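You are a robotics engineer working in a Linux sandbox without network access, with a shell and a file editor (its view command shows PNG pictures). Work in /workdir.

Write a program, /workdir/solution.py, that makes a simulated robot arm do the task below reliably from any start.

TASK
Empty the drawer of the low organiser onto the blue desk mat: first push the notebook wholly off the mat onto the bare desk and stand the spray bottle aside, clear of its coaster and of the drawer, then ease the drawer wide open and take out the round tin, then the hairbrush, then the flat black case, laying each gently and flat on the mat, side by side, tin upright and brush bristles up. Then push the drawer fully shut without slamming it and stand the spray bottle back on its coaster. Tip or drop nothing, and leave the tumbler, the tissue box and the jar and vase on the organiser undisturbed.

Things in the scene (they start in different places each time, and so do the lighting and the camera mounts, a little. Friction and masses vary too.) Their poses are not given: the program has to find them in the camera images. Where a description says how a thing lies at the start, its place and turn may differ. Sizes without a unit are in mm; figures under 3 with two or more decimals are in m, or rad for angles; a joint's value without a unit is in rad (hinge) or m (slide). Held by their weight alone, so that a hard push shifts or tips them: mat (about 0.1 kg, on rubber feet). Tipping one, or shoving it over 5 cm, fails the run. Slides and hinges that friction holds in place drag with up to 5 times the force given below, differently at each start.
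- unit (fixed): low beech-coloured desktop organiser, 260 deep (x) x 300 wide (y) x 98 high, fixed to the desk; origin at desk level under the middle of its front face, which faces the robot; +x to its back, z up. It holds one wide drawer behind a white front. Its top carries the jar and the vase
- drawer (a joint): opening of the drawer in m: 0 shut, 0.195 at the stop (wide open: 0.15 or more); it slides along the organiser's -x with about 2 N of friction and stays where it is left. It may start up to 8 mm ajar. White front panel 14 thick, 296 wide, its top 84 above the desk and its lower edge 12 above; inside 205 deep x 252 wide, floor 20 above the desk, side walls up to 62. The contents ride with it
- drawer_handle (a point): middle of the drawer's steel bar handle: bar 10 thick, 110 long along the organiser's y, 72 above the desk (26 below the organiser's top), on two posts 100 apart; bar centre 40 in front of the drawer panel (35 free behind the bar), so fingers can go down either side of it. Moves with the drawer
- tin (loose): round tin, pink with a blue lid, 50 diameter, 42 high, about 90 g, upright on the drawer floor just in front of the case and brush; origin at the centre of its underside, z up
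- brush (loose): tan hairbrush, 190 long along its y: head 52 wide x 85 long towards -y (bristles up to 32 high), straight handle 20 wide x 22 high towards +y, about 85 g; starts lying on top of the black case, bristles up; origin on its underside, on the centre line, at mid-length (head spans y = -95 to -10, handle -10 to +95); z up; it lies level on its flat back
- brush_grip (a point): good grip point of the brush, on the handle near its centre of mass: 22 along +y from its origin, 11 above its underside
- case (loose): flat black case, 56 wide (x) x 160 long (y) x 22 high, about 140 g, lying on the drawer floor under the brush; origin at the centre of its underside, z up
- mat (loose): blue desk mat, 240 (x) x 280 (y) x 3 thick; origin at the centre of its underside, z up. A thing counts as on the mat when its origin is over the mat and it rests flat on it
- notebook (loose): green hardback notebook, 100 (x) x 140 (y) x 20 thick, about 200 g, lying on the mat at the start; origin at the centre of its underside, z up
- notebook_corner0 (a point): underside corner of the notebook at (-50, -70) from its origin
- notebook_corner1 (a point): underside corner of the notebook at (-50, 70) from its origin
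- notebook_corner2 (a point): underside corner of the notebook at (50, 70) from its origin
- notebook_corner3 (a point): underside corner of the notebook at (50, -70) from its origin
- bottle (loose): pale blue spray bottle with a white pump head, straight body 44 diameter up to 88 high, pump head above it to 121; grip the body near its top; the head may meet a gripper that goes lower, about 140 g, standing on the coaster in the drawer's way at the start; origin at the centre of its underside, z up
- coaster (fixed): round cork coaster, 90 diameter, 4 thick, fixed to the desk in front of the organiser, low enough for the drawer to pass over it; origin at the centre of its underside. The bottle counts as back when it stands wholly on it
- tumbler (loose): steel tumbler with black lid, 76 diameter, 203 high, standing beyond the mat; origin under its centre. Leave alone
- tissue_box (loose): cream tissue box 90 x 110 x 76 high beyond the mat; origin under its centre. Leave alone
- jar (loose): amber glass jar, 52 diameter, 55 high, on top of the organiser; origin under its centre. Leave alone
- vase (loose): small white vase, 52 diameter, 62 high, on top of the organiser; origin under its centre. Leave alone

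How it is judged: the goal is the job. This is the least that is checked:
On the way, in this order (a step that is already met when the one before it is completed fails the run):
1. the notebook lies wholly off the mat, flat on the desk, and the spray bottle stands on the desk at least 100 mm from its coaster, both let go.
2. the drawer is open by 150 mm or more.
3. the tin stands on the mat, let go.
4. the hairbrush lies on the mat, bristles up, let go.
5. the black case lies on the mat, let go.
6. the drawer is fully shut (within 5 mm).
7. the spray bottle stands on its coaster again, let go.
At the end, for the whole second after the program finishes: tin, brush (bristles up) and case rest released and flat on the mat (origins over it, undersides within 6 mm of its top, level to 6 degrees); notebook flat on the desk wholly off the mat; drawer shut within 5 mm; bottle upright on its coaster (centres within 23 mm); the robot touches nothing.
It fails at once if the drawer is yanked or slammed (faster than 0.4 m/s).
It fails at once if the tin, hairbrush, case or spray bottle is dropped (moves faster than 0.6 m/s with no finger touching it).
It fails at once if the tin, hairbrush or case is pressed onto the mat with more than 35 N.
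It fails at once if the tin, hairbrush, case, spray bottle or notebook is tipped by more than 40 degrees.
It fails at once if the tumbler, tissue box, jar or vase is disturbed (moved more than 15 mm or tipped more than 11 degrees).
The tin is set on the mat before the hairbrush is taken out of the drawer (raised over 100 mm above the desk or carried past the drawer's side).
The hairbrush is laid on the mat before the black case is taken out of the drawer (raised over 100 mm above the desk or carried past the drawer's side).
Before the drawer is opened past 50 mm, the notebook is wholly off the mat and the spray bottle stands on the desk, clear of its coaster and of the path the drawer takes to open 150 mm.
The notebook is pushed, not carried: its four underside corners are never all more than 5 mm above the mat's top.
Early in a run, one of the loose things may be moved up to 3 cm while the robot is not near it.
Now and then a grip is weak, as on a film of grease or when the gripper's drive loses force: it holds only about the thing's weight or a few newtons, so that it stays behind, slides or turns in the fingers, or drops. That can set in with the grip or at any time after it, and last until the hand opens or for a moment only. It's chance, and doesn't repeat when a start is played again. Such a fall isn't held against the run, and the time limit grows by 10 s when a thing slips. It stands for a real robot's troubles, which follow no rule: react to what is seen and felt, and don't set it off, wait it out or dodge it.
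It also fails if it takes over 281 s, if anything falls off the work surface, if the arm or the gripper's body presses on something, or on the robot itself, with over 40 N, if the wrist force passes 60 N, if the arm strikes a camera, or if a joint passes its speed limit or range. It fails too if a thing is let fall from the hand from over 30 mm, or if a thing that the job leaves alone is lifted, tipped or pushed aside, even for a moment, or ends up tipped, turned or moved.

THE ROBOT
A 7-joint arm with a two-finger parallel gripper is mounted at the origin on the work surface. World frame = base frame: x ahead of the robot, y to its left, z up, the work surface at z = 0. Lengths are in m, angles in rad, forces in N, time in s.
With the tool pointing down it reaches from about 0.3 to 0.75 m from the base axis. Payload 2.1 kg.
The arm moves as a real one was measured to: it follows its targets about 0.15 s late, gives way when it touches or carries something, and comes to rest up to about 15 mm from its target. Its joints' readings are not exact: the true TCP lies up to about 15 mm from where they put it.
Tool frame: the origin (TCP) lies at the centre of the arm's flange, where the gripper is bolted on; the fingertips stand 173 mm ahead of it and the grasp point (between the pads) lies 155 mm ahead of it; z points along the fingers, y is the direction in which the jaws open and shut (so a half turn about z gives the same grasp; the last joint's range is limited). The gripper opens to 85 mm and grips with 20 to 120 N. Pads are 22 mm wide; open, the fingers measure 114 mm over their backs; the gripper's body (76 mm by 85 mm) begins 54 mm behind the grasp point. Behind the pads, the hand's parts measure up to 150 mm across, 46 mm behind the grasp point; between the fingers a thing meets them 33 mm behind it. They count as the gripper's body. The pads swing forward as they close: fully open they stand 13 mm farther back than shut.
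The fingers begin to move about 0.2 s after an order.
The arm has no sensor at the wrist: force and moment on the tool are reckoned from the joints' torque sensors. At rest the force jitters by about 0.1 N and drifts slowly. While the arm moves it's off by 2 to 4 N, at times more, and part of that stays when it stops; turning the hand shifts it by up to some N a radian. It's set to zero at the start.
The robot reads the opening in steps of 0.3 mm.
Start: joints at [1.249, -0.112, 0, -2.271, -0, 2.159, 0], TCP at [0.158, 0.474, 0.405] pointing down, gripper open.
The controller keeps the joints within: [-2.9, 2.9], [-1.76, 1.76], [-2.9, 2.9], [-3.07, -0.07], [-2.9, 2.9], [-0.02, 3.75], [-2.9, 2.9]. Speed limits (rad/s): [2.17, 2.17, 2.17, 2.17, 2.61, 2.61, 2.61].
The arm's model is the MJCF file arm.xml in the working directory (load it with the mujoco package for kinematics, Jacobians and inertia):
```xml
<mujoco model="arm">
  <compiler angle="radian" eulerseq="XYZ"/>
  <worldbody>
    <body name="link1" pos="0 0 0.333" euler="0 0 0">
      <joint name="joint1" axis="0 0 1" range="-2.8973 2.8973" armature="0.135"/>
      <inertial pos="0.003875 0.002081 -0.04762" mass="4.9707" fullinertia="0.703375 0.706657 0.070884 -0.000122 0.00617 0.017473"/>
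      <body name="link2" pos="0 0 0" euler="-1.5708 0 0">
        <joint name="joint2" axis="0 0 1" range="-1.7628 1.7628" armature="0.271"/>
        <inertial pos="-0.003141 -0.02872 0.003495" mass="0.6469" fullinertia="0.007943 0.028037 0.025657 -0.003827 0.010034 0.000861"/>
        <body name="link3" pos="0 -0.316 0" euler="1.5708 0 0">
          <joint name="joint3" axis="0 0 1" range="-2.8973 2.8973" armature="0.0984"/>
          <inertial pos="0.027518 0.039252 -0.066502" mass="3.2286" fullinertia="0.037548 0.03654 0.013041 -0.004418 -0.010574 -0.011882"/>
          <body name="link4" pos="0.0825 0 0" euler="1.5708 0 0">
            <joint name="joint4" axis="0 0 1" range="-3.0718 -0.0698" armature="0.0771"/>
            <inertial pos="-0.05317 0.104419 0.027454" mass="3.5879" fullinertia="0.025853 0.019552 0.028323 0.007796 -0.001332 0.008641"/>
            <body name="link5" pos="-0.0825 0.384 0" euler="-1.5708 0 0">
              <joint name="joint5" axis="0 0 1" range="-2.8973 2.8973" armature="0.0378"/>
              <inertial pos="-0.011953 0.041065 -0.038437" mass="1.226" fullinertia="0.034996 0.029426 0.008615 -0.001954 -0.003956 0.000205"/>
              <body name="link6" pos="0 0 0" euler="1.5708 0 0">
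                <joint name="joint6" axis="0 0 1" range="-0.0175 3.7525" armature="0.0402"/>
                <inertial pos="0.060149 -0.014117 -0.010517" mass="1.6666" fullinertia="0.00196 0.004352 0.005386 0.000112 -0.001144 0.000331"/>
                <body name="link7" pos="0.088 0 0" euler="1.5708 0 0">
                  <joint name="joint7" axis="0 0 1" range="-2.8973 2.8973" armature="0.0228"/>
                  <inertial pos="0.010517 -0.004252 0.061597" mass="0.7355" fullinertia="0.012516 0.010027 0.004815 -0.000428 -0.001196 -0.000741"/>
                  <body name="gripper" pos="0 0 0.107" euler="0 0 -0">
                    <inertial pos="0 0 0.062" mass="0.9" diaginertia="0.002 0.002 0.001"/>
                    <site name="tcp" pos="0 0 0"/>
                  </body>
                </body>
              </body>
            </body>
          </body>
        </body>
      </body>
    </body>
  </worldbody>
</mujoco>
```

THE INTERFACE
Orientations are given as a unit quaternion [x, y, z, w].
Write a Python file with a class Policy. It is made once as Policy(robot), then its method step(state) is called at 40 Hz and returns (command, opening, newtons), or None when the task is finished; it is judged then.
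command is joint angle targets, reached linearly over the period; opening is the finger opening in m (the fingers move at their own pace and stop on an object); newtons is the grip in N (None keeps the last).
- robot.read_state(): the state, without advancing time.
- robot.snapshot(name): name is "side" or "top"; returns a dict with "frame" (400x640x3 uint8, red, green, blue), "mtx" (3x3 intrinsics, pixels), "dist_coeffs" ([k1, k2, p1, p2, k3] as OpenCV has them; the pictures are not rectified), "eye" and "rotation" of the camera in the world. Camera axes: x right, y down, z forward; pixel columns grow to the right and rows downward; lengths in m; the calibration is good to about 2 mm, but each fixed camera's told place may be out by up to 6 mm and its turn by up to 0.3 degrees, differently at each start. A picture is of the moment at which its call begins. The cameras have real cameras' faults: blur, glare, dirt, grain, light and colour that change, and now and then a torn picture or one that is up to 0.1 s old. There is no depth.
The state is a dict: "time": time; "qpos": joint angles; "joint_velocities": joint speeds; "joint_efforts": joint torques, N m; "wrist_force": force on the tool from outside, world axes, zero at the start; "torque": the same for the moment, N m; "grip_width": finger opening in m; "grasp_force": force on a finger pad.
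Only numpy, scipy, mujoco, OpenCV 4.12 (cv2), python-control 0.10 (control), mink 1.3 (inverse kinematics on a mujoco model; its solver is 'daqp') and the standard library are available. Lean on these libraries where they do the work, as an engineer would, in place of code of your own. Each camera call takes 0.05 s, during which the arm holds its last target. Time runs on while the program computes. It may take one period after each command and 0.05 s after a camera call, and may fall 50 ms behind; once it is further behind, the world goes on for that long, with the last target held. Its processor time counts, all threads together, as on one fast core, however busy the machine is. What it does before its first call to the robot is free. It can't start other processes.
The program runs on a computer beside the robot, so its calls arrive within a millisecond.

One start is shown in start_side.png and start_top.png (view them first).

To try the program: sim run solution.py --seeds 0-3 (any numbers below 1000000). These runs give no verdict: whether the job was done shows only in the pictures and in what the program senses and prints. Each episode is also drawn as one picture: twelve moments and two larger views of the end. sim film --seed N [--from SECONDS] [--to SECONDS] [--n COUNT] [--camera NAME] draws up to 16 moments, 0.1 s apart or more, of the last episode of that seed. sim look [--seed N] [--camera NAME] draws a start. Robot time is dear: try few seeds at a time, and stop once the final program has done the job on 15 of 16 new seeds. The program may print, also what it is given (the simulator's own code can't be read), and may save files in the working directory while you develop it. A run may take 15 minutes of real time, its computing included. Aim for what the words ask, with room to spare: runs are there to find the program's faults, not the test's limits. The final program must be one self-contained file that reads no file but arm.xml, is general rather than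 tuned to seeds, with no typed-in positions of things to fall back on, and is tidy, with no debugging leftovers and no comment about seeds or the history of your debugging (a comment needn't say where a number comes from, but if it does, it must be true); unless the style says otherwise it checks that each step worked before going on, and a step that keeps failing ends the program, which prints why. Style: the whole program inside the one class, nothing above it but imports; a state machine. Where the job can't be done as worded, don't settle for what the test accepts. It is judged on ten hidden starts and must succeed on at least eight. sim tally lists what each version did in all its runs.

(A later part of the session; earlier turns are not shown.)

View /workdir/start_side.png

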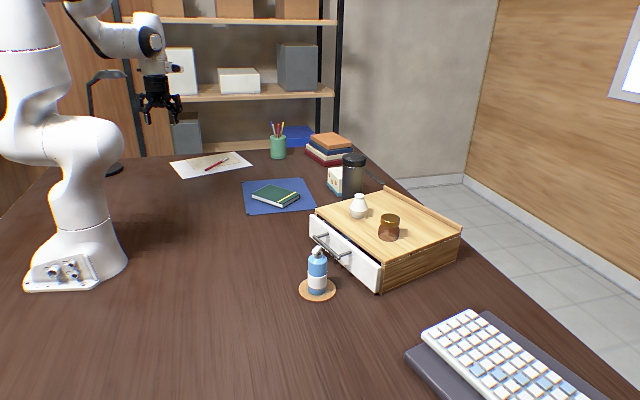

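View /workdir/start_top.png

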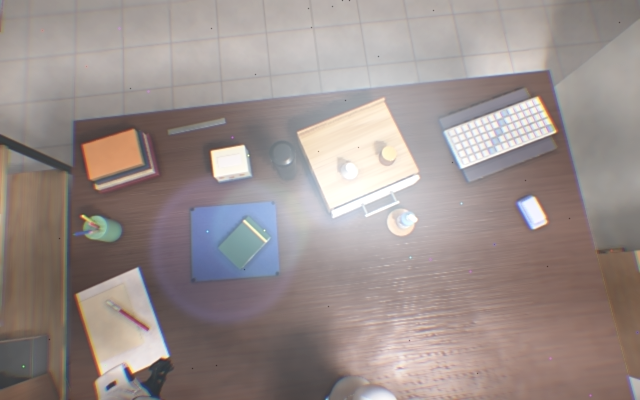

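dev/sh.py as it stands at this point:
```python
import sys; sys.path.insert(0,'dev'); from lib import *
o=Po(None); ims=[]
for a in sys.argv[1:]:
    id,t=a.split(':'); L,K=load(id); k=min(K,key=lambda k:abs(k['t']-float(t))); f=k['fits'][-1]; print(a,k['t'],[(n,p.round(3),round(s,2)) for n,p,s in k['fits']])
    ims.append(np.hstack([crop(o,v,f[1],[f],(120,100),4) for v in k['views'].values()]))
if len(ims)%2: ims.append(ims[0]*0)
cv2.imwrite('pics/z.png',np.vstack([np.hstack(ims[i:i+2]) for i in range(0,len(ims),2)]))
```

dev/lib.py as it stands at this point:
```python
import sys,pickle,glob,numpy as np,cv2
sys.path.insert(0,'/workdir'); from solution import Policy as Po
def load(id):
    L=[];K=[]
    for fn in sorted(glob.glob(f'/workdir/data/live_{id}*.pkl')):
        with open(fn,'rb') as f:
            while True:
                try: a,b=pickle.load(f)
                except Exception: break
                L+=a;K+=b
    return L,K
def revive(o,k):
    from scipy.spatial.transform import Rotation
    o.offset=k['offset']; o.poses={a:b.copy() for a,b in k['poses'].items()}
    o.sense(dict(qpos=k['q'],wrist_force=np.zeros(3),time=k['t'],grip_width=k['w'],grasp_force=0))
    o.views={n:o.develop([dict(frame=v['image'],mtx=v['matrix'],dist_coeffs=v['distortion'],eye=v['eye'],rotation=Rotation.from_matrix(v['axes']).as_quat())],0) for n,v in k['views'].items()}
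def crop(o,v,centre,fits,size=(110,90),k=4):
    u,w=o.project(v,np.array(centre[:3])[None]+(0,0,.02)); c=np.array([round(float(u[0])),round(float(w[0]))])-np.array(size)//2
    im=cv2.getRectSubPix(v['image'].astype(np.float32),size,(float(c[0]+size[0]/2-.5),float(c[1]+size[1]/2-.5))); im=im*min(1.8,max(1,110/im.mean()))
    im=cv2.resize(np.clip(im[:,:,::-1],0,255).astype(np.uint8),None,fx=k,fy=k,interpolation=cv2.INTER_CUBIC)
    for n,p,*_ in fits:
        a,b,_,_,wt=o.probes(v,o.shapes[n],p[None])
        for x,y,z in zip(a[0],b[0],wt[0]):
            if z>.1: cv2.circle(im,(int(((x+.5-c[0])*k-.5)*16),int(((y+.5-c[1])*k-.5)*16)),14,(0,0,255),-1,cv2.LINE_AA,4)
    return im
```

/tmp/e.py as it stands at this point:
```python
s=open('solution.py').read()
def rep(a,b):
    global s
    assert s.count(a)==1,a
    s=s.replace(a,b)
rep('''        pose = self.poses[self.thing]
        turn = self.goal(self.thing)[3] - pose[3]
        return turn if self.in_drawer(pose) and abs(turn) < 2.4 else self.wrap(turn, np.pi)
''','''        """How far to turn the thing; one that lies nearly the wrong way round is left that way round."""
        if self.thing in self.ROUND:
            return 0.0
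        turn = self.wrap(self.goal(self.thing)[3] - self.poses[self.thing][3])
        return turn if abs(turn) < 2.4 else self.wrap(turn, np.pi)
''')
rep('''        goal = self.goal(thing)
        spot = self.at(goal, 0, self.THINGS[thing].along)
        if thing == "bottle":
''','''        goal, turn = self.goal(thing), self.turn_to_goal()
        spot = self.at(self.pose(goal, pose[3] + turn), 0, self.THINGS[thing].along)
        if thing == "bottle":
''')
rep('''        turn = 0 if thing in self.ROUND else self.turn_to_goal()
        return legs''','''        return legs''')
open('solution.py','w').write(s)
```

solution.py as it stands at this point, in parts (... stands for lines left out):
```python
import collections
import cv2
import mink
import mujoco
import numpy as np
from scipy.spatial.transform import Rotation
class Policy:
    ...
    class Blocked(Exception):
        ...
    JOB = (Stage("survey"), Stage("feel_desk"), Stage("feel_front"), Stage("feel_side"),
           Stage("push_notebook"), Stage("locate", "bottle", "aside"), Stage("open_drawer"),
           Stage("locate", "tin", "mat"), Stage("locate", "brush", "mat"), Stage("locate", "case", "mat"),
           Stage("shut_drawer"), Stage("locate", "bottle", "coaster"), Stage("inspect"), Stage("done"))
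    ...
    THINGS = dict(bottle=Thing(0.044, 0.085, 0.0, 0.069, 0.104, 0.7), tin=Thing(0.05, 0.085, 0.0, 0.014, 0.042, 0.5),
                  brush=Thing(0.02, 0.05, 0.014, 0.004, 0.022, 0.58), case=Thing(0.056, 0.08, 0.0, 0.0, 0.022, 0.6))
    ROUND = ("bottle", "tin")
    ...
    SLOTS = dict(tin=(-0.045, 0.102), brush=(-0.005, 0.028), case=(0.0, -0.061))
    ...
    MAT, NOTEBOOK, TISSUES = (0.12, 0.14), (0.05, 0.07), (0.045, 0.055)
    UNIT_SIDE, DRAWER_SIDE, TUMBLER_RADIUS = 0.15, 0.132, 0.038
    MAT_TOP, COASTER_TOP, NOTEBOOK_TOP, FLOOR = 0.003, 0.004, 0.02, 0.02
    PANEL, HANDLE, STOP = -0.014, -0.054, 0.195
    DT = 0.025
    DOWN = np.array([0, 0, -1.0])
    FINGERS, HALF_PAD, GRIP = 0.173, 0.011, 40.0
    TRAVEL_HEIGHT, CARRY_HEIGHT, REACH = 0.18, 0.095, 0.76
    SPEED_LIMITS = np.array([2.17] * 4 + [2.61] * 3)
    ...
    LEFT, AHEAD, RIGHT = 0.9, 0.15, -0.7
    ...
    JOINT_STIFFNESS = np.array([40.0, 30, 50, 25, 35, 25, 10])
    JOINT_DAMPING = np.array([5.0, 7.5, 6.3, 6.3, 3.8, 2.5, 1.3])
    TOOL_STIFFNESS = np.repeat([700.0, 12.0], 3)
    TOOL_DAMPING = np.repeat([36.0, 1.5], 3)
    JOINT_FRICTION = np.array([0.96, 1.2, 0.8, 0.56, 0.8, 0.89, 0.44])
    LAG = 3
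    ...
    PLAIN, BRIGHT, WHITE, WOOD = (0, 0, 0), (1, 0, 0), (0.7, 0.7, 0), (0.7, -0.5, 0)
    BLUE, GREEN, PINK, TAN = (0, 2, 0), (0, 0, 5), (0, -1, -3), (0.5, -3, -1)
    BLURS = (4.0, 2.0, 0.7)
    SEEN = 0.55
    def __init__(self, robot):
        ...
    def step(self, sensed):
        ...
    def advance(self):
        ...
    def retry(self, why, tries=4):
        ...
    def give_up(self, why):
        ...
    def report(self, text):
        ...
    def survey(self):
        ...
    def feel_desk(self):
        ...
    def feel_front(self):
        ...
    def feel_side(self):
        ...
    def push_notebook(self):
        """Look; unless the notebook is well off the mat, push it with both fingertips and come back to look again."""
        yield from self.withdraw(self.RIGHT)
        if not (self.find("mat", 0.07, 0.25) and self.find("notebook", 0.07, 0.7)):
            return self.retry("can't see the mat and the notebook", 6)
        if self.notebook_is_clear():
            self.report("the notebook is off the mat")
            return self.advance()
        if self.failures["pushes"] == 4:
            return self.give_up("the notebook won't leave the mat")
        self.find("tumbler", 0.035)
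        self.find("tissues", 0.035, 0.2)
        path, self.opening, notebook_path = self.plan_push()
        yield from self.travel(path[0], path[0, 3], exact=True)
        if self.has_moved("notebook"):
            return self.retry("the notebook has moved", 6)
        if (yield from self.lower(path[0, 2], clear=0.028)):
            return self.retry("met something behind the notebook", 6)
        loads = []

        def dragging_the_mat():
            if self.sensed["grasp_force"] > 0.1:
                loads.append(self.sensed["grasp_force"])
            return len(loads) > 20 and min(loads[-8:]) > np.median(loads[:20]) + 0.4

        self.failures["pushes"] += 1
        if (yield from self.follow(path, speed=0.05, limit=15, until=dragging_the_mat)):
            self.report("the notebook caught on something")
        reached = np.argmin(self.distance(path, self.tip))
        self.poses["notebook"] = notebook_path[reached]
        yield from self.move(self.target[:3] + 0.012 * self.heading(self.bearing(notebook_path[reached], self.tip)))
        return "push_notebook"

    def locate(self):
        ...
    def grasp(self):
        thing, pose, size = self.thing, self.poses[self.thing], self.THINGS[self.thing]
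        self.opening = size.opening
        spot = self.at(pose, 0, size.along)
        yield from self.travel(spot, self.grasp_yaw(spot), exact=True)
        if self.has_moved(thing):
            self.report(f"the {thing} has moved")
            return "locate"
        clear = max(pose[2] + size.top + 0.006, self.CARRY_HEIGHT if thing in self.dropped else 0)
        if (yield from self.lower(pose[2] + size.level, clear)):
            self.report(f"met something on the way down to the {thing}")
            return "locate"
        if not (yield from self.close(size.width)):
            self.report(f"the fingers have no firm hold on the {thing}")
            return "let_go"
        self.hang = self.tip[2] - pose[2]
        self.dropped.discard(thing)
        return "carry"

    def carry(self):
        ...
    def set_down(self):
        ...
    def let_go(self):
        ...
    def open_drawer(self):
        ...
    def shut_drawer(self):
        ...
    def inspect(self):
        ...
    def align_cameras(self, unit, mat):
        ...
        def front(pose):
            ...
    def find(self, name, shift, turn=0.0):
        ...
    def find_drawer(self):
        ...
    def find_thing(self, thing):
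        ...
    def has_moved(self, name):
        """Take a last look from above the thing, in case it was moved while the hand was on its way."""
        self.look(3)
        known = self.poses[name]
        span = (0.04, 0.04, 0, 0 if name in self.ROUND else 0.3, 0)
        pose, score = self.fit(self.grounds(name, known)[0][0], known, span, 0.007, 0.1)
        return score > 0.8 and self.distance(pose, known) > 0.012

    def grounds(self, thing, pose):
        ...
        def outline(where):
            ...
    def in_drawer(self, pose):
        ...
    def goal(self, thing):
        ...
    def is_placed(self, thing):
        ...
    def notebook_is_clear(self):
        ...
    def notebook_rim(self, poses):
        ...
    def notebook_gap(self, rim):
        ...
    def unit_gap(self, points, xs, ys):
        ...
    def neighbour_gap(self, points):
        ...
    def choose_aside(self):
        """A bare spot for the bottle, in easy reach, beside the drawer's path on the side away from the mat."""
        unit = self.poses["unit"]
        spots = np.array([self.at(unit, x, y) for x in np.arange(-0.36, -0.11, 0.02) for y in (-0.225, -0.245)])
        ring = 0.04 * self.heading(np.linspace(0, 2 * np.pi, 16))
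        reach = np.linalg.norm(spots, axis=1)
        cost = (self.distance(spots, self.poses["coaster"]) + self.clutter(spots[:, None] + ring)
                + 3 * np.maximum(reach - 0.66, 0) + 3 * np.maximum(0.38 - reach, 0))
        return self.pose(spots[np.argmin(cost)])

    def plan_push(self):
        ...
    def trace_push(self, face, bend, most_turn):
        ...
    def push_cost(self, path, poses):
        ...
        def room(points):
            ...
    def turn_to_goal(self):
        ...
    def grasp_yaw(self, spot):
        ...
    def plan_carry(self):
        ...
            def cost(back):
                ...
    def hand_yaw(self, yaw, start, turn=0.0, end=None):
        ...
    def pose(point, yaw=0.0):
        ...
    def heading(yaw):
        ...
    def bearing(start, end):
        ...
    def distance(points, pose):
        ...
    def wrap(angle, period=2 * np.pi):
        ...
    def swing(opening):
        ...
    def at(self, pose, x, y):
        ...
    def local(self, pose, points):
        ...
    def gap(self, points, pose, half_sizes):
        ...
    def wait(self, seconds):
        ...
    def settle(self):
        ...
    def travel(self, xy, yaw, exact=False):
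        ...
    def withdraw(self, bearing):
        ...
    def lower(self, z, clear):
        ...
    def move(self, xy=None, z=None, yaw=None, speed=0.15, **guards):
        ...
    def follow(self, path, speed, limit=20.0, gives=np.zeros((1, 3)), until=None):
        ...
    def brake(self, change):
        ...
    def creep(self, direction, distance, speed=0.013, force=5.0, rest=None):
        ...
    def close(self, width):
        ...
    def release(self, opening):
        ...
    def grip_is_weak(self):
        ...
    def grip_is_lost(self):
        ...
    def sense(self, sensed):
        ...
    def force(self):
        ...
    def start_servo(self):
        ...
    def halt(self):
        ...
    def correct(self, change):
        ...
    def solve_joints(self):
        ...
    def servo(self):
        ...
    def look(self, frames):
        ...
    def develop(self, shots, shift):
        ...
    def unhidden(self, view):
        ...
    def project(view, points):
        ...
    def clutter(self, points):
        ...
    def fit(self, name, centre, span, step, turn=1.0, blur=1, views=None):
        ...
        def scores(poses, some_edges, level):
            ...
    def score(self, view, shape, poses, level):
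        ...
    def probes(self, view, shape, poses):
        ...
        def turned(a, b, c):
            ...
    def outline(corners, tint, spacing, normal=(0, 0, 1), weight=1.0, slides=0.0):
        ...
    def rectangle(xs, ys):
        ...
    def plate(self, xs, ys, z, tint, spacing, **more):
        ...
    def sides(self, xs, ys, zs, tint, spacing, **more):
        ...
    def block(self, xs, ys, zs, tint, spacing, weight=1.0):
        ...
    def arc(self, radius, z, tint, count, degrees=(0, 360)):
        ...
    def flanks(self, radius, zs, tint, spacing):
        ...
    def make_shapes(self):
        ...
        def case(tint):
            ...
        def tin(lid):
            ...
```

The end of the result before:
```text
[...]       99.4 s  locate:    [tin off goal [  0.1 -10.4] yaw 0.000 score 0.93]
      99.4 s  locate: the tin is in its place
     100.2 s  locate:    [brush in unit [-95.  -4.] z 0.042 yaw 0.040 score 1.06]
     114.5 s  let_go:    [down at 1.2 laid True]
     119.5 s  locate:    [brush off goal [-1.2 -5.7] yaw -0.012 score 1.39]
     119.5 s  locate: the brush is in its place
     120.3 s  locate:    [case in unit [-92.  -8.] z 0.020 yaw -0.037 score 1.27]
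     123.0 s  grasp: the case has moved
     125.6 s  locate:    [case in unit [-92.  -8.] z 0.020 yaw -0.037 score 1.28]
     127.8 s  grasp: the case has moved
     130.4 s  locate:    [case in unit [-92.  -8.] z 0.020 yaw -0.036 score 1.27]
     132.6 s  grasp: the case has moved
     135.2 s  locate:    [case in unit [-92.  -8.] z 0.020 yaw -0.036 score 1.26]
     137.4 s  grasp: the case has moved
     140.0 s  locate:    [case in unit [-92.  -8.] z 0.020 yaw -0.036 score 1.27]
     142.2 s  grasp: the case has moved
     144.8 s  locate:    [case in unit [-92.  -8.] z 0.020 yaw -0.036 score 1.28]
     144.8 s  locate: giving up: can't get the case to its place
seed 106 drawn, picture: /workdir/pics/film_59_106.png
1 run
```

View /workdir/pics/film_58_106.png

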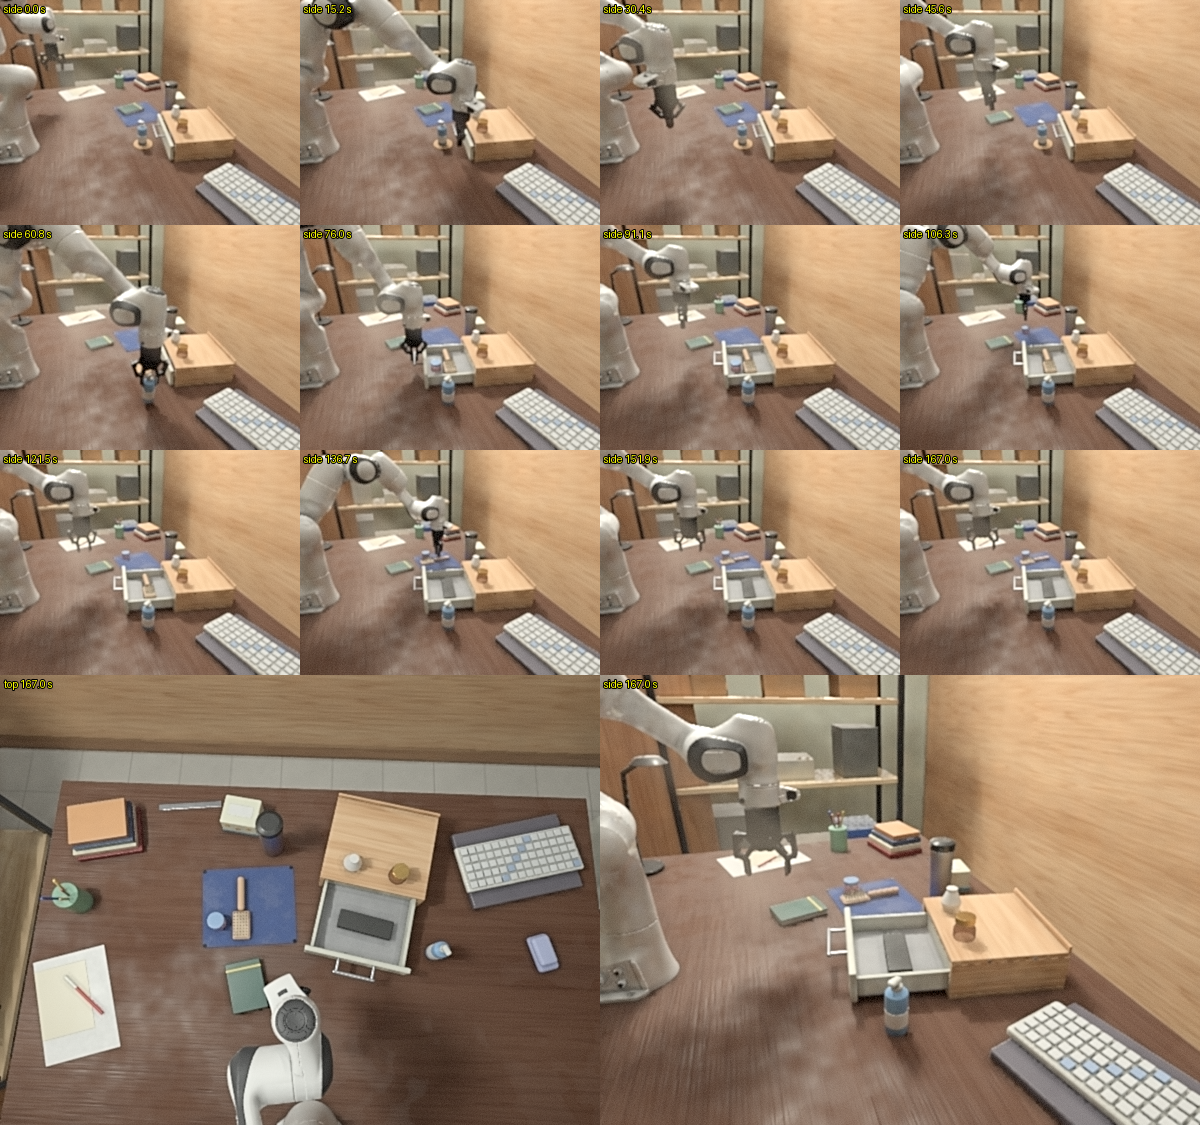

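```bash
cd /workdir && python3 dev/sh.py 342115:120.3 342115:123.0; python3 - <<'EOF'
import sys,os,glob,pickle; sys.path.insert(0,'dev'); from lib import *
def load2(d,id):
    K=[]
    for fn in sorted(glob.glob(f'{d}/live_{id}*.pkl')):
        with open(fn,'rb') as f:
            while True:
                try: a,b=pickle.load(f)
                except Exception: break
                K+=b
    return K
for d in ['data','data/old4','data/old3','data/old2']:
    for id in sorted({f.split('_')[1].split('.')[0] for f in os.listdir(d) if f.startswith('live_')}):
        out=[]
        for k in load2(d,id):
            if len(k['fits'])==1 and k['state'] in('grasp','push_notebook'):
                n,p,s=k['fits'][0]; b=n.split('_')[0]
                if b in k['poses']: out.append(f"{b[:4]} {np.linalg.norm(p[:2]-k['poses'][b][:2])*1e3:.0f}/{s:.2f}")
        print(d,id,' '.join(out))
EOF
```

View /workdir/pics/z.png

```text
342115:120.3 120.35 [('mat', array([0.607, 0.204, 0.   , 0.084, 0.   ]), 1.37), ('case', array([ 0.558, -0.143,  0.02 , -0.224,  0.   ]), 1.27), ('case_on_desk', array([ 0.56 , -0.147,  0.   , -0.219,  0.   ]), 0.97)]
342115:123.0 122.9917 [('case', array([ 0.563, -0.124,  0.02 , -0.225,  0.   ]), 0.92)]
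data 342115 note 5/0.84 bott 2/0.94 tin 2/0.99 brus 2/1.00 case 20/0.92 case 20/0.92 case 19/0.92 case 19/0.92 case 19/0.92
data/old4 341687 note 2/1.01 bott 1/1.16 tin 1/0.76 brus 2/0.71 case 4/0.90 bott 0/1.21
data/old4 354313 note 1/0.99 bott 2/1.22 bott 2/1.24 tin 2/0.84 tin 2/0.88 brus 2/0.90 case 4/1.09 case 48/0.52 bott 2/1.25
data/old4 365880 note 4/0.74 bott 1/1.07 tin 0/0.91 tin 1/0.73 brus 1/0.92 brus 2/0.71 brus 2/0.71 case 2/0.86 bott 1/1.15 bott 2/1.17
data/old4 369013 note 4/0.82 bott 1/1.02 bott 1/1.04 tin 1/0.83 brus 1/0.91 brus 1/0.95 case 15/0.73 case 15/0.74 bott 1/0.88
data/old3 331522 note 2/0.97 bott 2/1.12 bott 1/1.13 tin 1/0.79 tin 2/0.79 brus 2/0.66 case 20/0.42 bott 1/1.08
data/old3 341687 note 2/1.01 bott 1/1.18 tin 1/0.79
data/old3 344679 note 5/0.92 bott 1/0.97 tin 0/0.64 brus 2/0.61 case 3/0.90 bott 0/1.01
data/old3 345091 note 3/1.05 bott 1/1.08 tin 1/0.91 brus 1/0.82 case 5/0.74 case 6/0.72 bott 1/1.09
data/old3 354313 note 1/0.99 bott 2/1.22 tin 2/0.83 brus 3/0.67 case 4/1.09 bott 2/1.24
data/old3 366678 note 3/1.04 bott 2/1.20 tin 2/0.89 brus 9/0.84 case 1/1.02 bott 2/1.26
data/old3 371532 note 9/0.98 bott 1/1.00 tin 2/0.70 brus 4/0.65 case 17/0.59 bott 1/1.08
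data/old3 371845 note 3/0.83 bott 0/1.20 tin 2/1.05 brus 3/0.90 case 2/1.03 bott 1/1.24
data/old2 335781 note 1/0.93 bott 0/1.14 tin 1/0.74 brus 2/0.62 case 4/0.82 bott 1/1.17
data/old2 341687 note 4/1.01 bott 2/1.16 tin 1/0.79
data/old2 344679 note 6/0.91 bott 1/0.98 bott 21/0.56 bott 22/0.57 bott 23/0.57
data/old2 359184 note 2/1.12 bott 1/1.06 tin 1/0.75 brus 3/0.65 case 49/0.34 bott 1/0.85
data/old2 371845 note 9/0.82 bott 0/1.20 tin 2/1.06 brus 4/0.90 case 5/1.01 case 12/0.46 case 13/0.46 case 13/0.48
```

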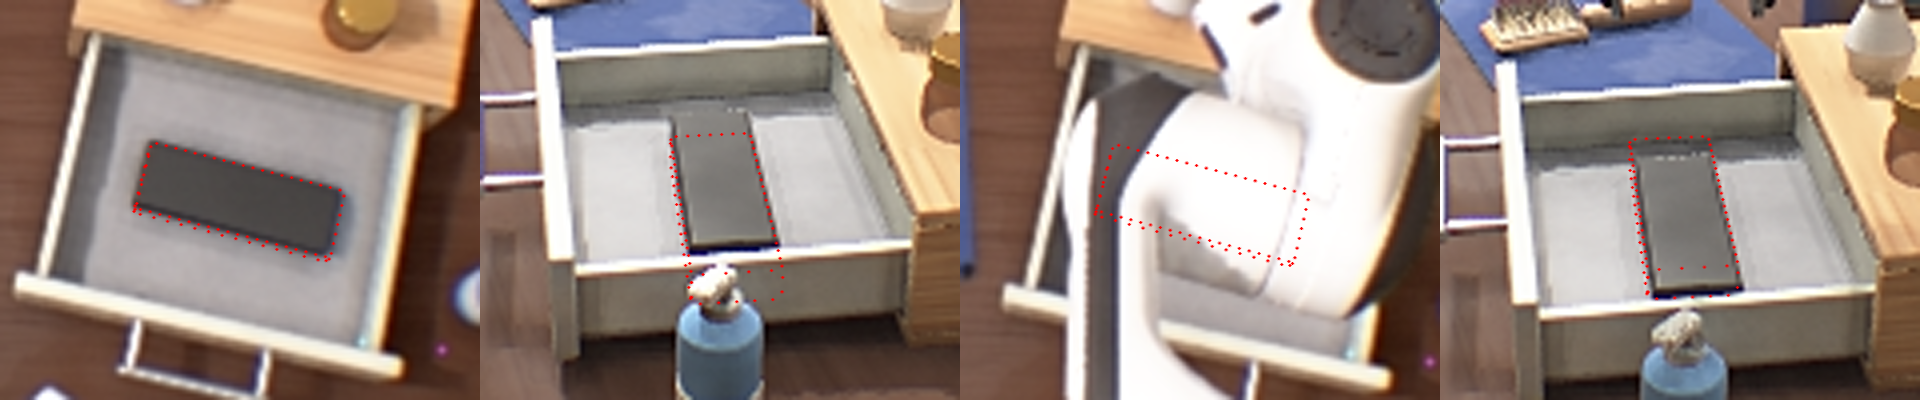

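```bash
cd /workdir && cat > /tmp/e.py <<'EOF'
s=open('solution.py').read()
def rep(a,b):
    global s
    assert s.count(a)==1,a
    s=s.replace(a,b)
rep('''        """Take a last look from above the thing, in case it was moved while the hand was on its way."""
        self.look(3)
''','''        """Take a last look from above the thing, in case it was moved while the hand was on its way.

        With the arm in the way this look can be wrong, so it may call for a clear one only once in a stage.
        """
        if self.failures["moved"]:
            return False
        self.look(3)
''')
rep('''        return score > 0.8 and self.distance(pose, known) > 0.012
''','''        moved = score > 0.8 and self.distance(pose, known) > 0.012
        self.failures["moved"] += moved
        return moved
''')
rep('''            return self.retry("the notebook has moved", 6)''','''            return self.retry("the notebook seems to have moved", 6)''')
rep('''f"the {thing} has moved"''','''f"the {thing} seems to have moved"''')
rep('''        """A bare spot for the bottle, in easy reach, beside the drawer's path on the side away from the mat."""''',
'''        """A bare spot in easy reach, well off the coaster, beside the drawer's path on the side away from the mat."""''')
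rep('''        cost = (self.distance(spots, self.poses["coaster"]) + self.clutter(spots[:, None] + ring)
''','''        cost = (np.abs(self.distance(spots, self.poses["coaster"]) - 0.15) + self.clutter(spots[:, None] + ring)
''')
open('solution.py','w').write(s)
EOF
python3 /tmp/e.py; awk 'length>120' solution.py; sim run solution.py --seeds 106,108-110
```

View /workdir/pics/film_58_107.png

View /workdir/pics/film_58_105.png

View /workdir/pics/film_58_104.png

```text
seed 106: ran (179.78 s, 3.11 s of it while the program computed)
  peaks (forces smoothed over 0.04 s; joint_speed as a share of its limit): {'wrist_N': 18.85, 'joint_speed': 0.66}
  printed:
      47.0 s  push_notebook: the notebook is off the mat
      66.2 s  locate: the bottle is in its place
      79.6 s  open_drawer: the drawer is open by 192 mm
      99.2 s  locate: the tin is in its place
     119.6 s  locate: the brush is in its place
     123.1 s  grasp: the case seems to have moved
     144.3 s  locate: the case is in its place
     158.2 s  shut_drawer: the drawer is shut
     177.5 s  locate: the bottle is in its place
     178.2 s  inspect: the job is done
seed 108: ran (180.64 s, 2.87 s of it while the program computed)
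  peaks (forces smoothed over 0.04 s; joint_speed as a share of its limit): {'wrist_N': 18.05, 'joint_speed': 0.69}
  printed:
      47.7 s  push_notebook: the notebook is off the mat
      69.0 s  locate: the bottle is in its place
      83.5 s  open_drawer: the drawer is open by 196 mm
     102.3 s  locate: the tin is in its place
     121.8 s  locate: the brush is in its place
     142.1 s  locate: the case is in its place
     156.9 s  shut_drawer: the drawer is shut
     178.4 s  locate: the bottle is in its place
     179.1 s  inspect: the job is done
seed 109: ran (191.77 s, 2.77 s of it while the program computed)
  peaks (forces smoothed over 0.04 s; joint_speed as a share of its limit): {'wrist_N': 22.64, 'joint_speed': 0.67}
  printed:
      46.1 s  push_notebook: the notebook is off the mat
      65.5 s  locate: the bottle is in its place
      79.3 s  open_drawer: the drawer is open by 194 mm
      98.4 s  locate: the tin is in its place
     118.3 s  locate: the brush is in its place
     139.5 s  locate: the case is in its place
     154.1 s  shut_drawer: the drawer is shut
     163.5 s  carry: stopped: the grip on the bottle weakened, or it met something
     189.5 s  locate: the bottle is in its place
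     190.2 s  inspect: the job is done
seed 110: ran (205.27 s, 3.08 s of it while the program computed)
  peaks (forces smoothed over 0.04 s; joint_speed as a share of its limit): {'wrist_N': 18.47, 'joint_speed': 0.67}
  printed:
      49.5 s  push_notebook: the notebook is off the mat
      69.8 s  locate: the bottle is in its place
      83.8 s  open_drawer: the drawer is open by 195 mm
      89.8 s  carry: stopped: the grip on the tin weakened, or it met something
     117.0 s  locate: the tin is in its place
     123.5 s  carry: stopped: the grip on the brush weakened, or it met something
     148.3 s  locate: the brush is in its place
     168.4 s  locate: the case is in its place
     182.8 s  shut_drawer: the drawer is shut
     203.0 s  locate: the bottle is in its place
     203.7 s  inspect: the job is done
seed 106 drawn, picture: /workdir/pics/film_63_106.png
seed 108 drawn, picture: /workdir/pics/film_63_108.png
seed 109 drawn, picture: /workdir/pics/film_63_109.png
seed 110 drawn, picture: /workdir/pics/film_63_110.png
4 run
```

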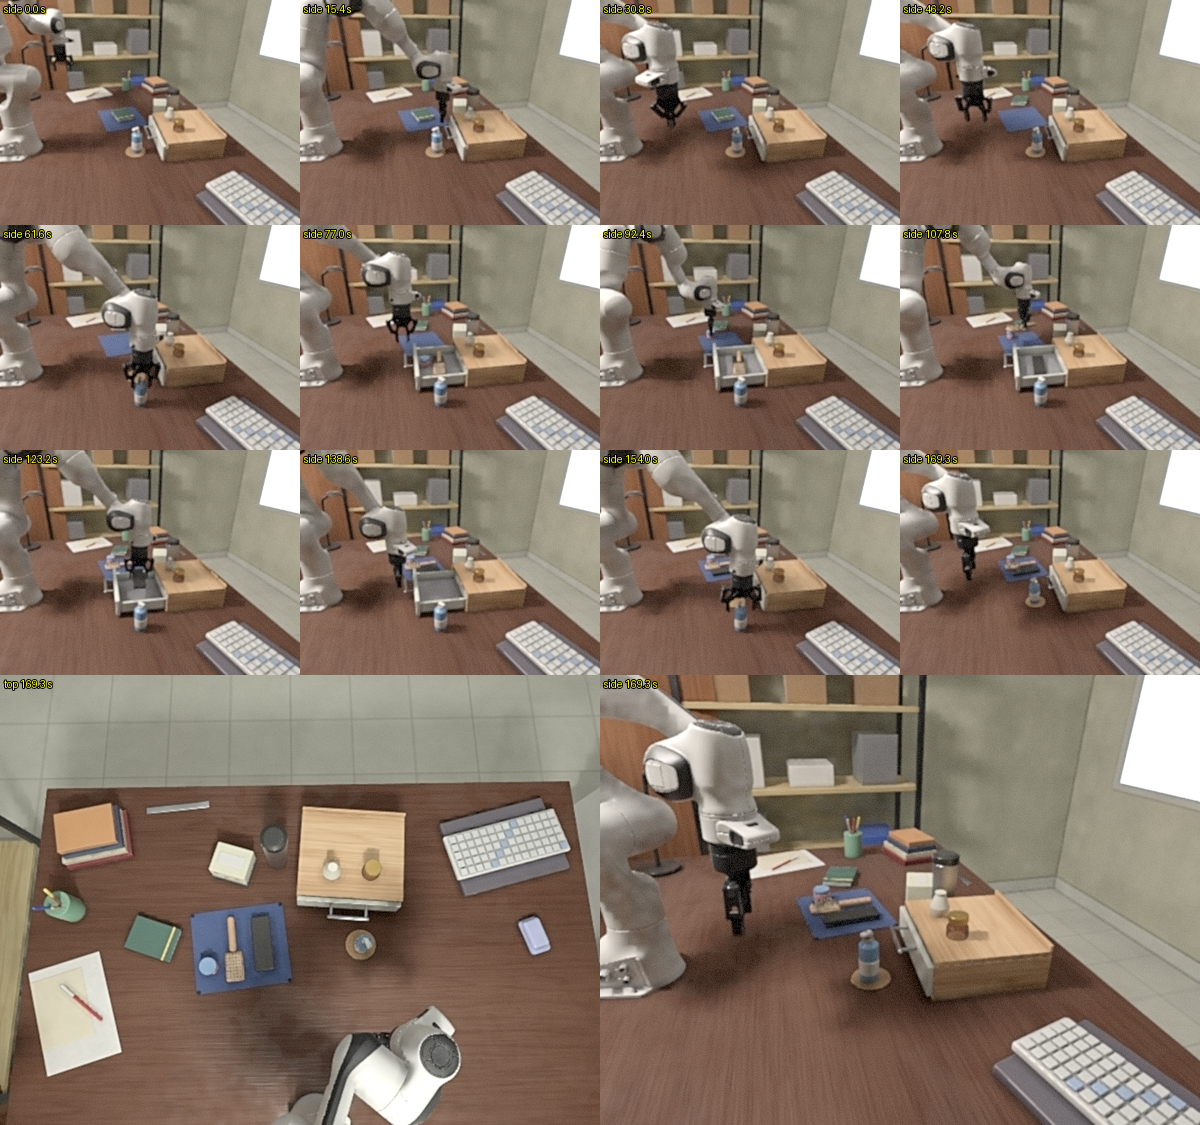

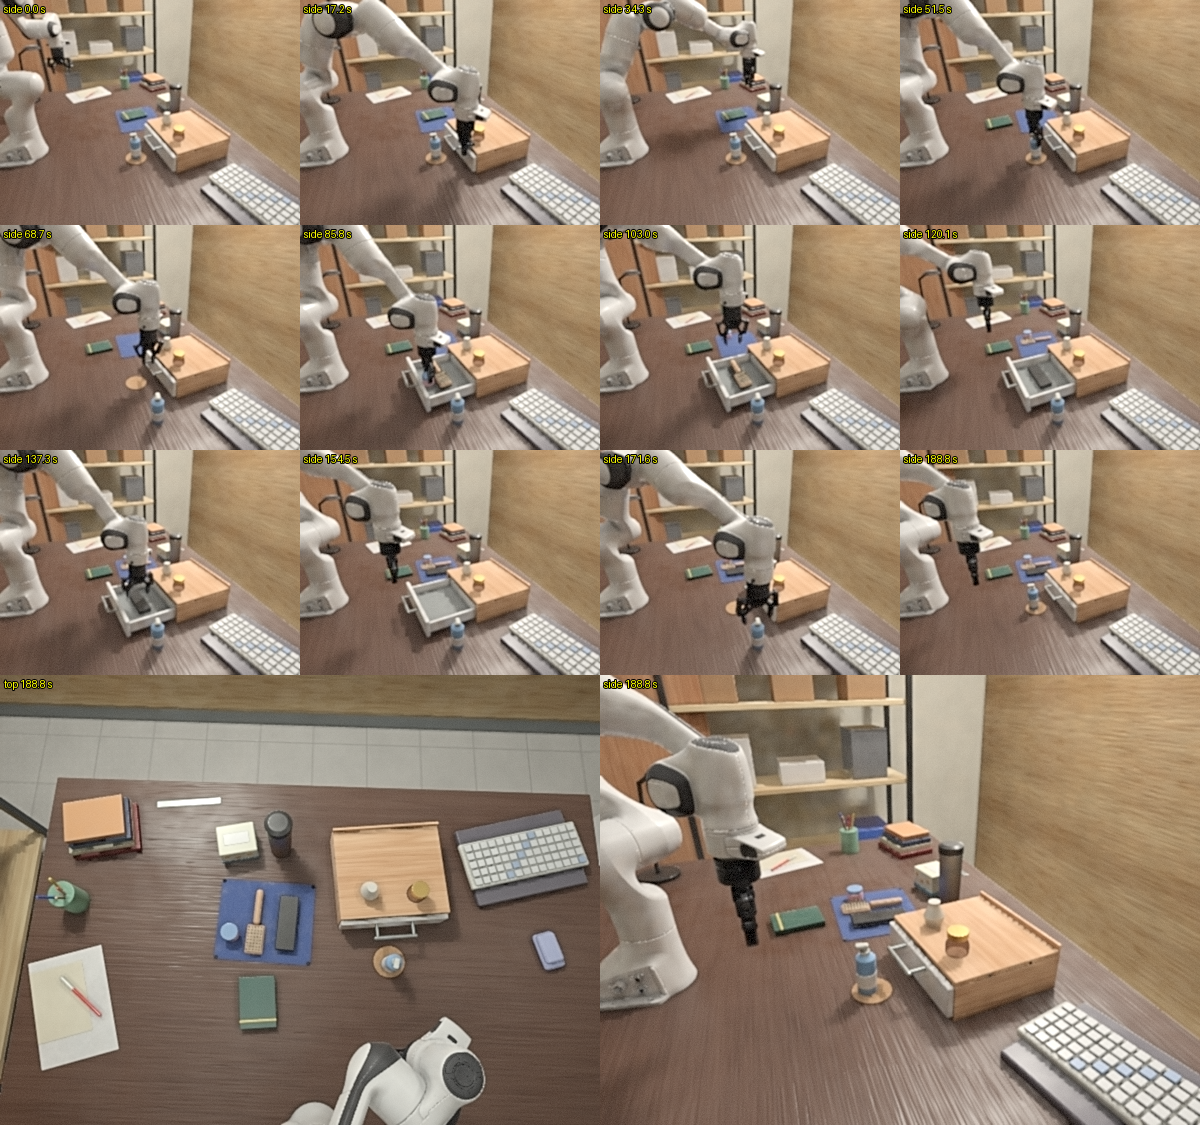

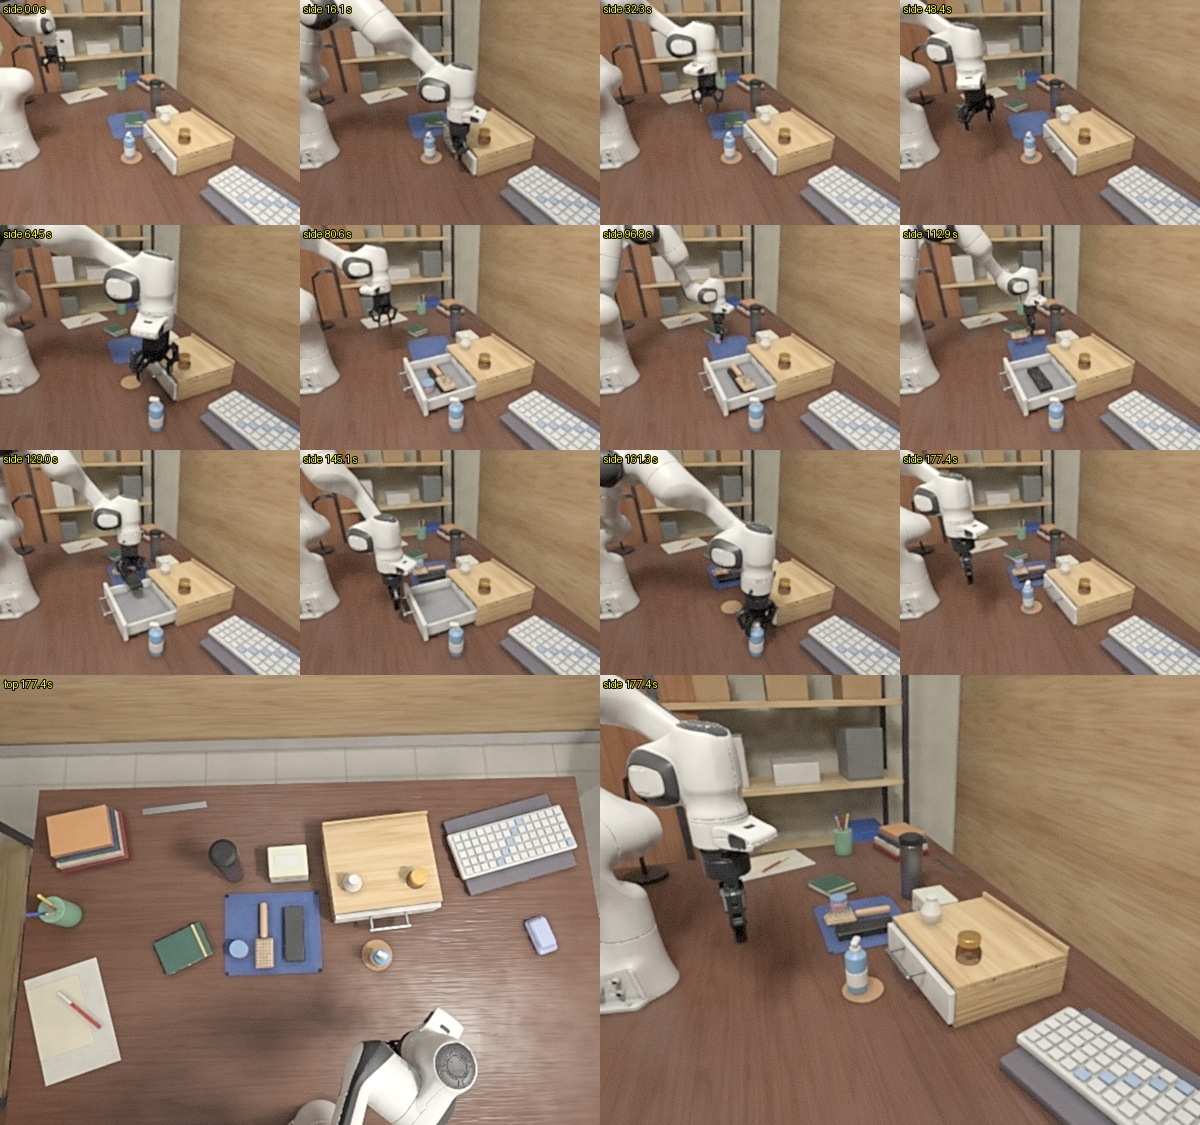

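```bash
cd /workdir && cat > dev/ends.py <<'EOF'
import sys,glob,cv2,numpy as np,os
rows=[]
for s in sys.argv[1:]:
    f=max(glob.glob(f'pics/film_*_{s}.png'),key=os.path.getmtime); im=cv2.imread(f)
    first=cv2.resize(im[:225,:300],(600,450),interpolation=cv2.INTER_CUBIC); cv2.putText(first,s,(500,40),0,1.2,(0,255,255),2)
    rows.append(np.hstack([first,im[675:,600:],im[675:,:600]]))
cv2.imwrite('pics/ends.png',np.vstack(rows))
EOF
python3 dev/ends.py 106 108 109 110; sim run solution.py --seeds 111-114
```

View /workdir/pics/ends.png

```text
seed 111: ran (186.21 s, 3.13 s of it while the program computed)
  peaks (forces smoothed over 0.04 s; joint_speed as a share of its limit): {'wrist_N': 22.68, 'joint_speed': 0.66}
  printed:
      46.9 s  push_notebook: the notebook is off the mat
      67.0 s  locate: the bottle is in its place
      80.2 s  open_drawer: the drawer is open by 194 mm
      86.0 s  carry: stopped: the grip on the tin weakened, or it met something
     111.7 s  locate: the tin is in its place
     131.5 s  locate: the brush is in its place
     150.8 s  locate: the case is in its place
     164.8 s  shut_drawer: the drawer is shut
     184.0 s  locate: the bottle is in its place
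     184.7 s  inspect: the job is done
seed 112: ran (174.92 s, 2.87 s of it while the program computed)
  peaks (forces smoothed over 0.04 s; joint_speed as a share of its limit): {'wrist_N': 19.33, 'joint_speed': 0.66}
  printed:
      47.3 s  push_notebook: the notebook is off the mat
      67.5 s  locate: the bottle is in its place
      81.2 s  open_drawer: the drawer is open by 196 mm
     100.2 s  locate: the tin is in its place
     119.2 s  locate: the brush is in its place
     138.7 s  locate: the case is in its place
     152.4 s  shut_drawer: the drawer is shut
     172.7 s  locate: the bottle is in its place
     173.3 s  inspect: the job is done
seed 113: ran (174.39 s, 2.74 s of it while the program computed)
  peaks (forces smoothed over 0.04 s; joint_speed as a share of its limit): {'wrist_N': 19.3, 'joint_speed': 0.67}
  printed:
      47.3 s  push_notebook: the notebook is off the mat
      66.1 s  locate: the bottle is in its place
      79.7 s  open_drawer: the drawer is open by 193 mm
      99.8 s  locate: the tin is in its place
     119.1 s  locate: the brush is in its place
     139.5 s  locate: the case is in its place
     153.3 s  shut_drawer: the drawer is shut
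     172.1 s  locate: the bottle is in its place
     172.8 s  inspect: the job is done
seed 114: ran (180.24 s, 3.12 s of it while the program computed)
  peaks (forces smoothed over 0.04 s; joint_speed as a share of its limit): {'wrist_N': 17.99, 'joint_speed': 0.66}
  printed:
      49.0 s  push_notebook: the notebook is off the mat
      69.3 s  locate: the bottle is in its place
      82.8 s  open_drawer: the drawer is open by 197 mm
     103.5 s  locate: the tin is in its place
     123.6 s  locate: the brush is in its place
     143.7 s  locate: the case is in its place
     157.7 s  shut_drawer: the drawer is shut
     178.0 s  locate: the bottle is in its place
     178.7 s  inspect: the job is done
seed 111 drawn, picture: /workdir/pics/film_67_111.png
seed 112 drawn, picture: /workdir/pics/film_67_112.png
seed 113 drawn, picture: /workdir/pics/film_67_113.png
seed 114 drawn, picture: /workdir/pics/film_67_114.png
4 run
```

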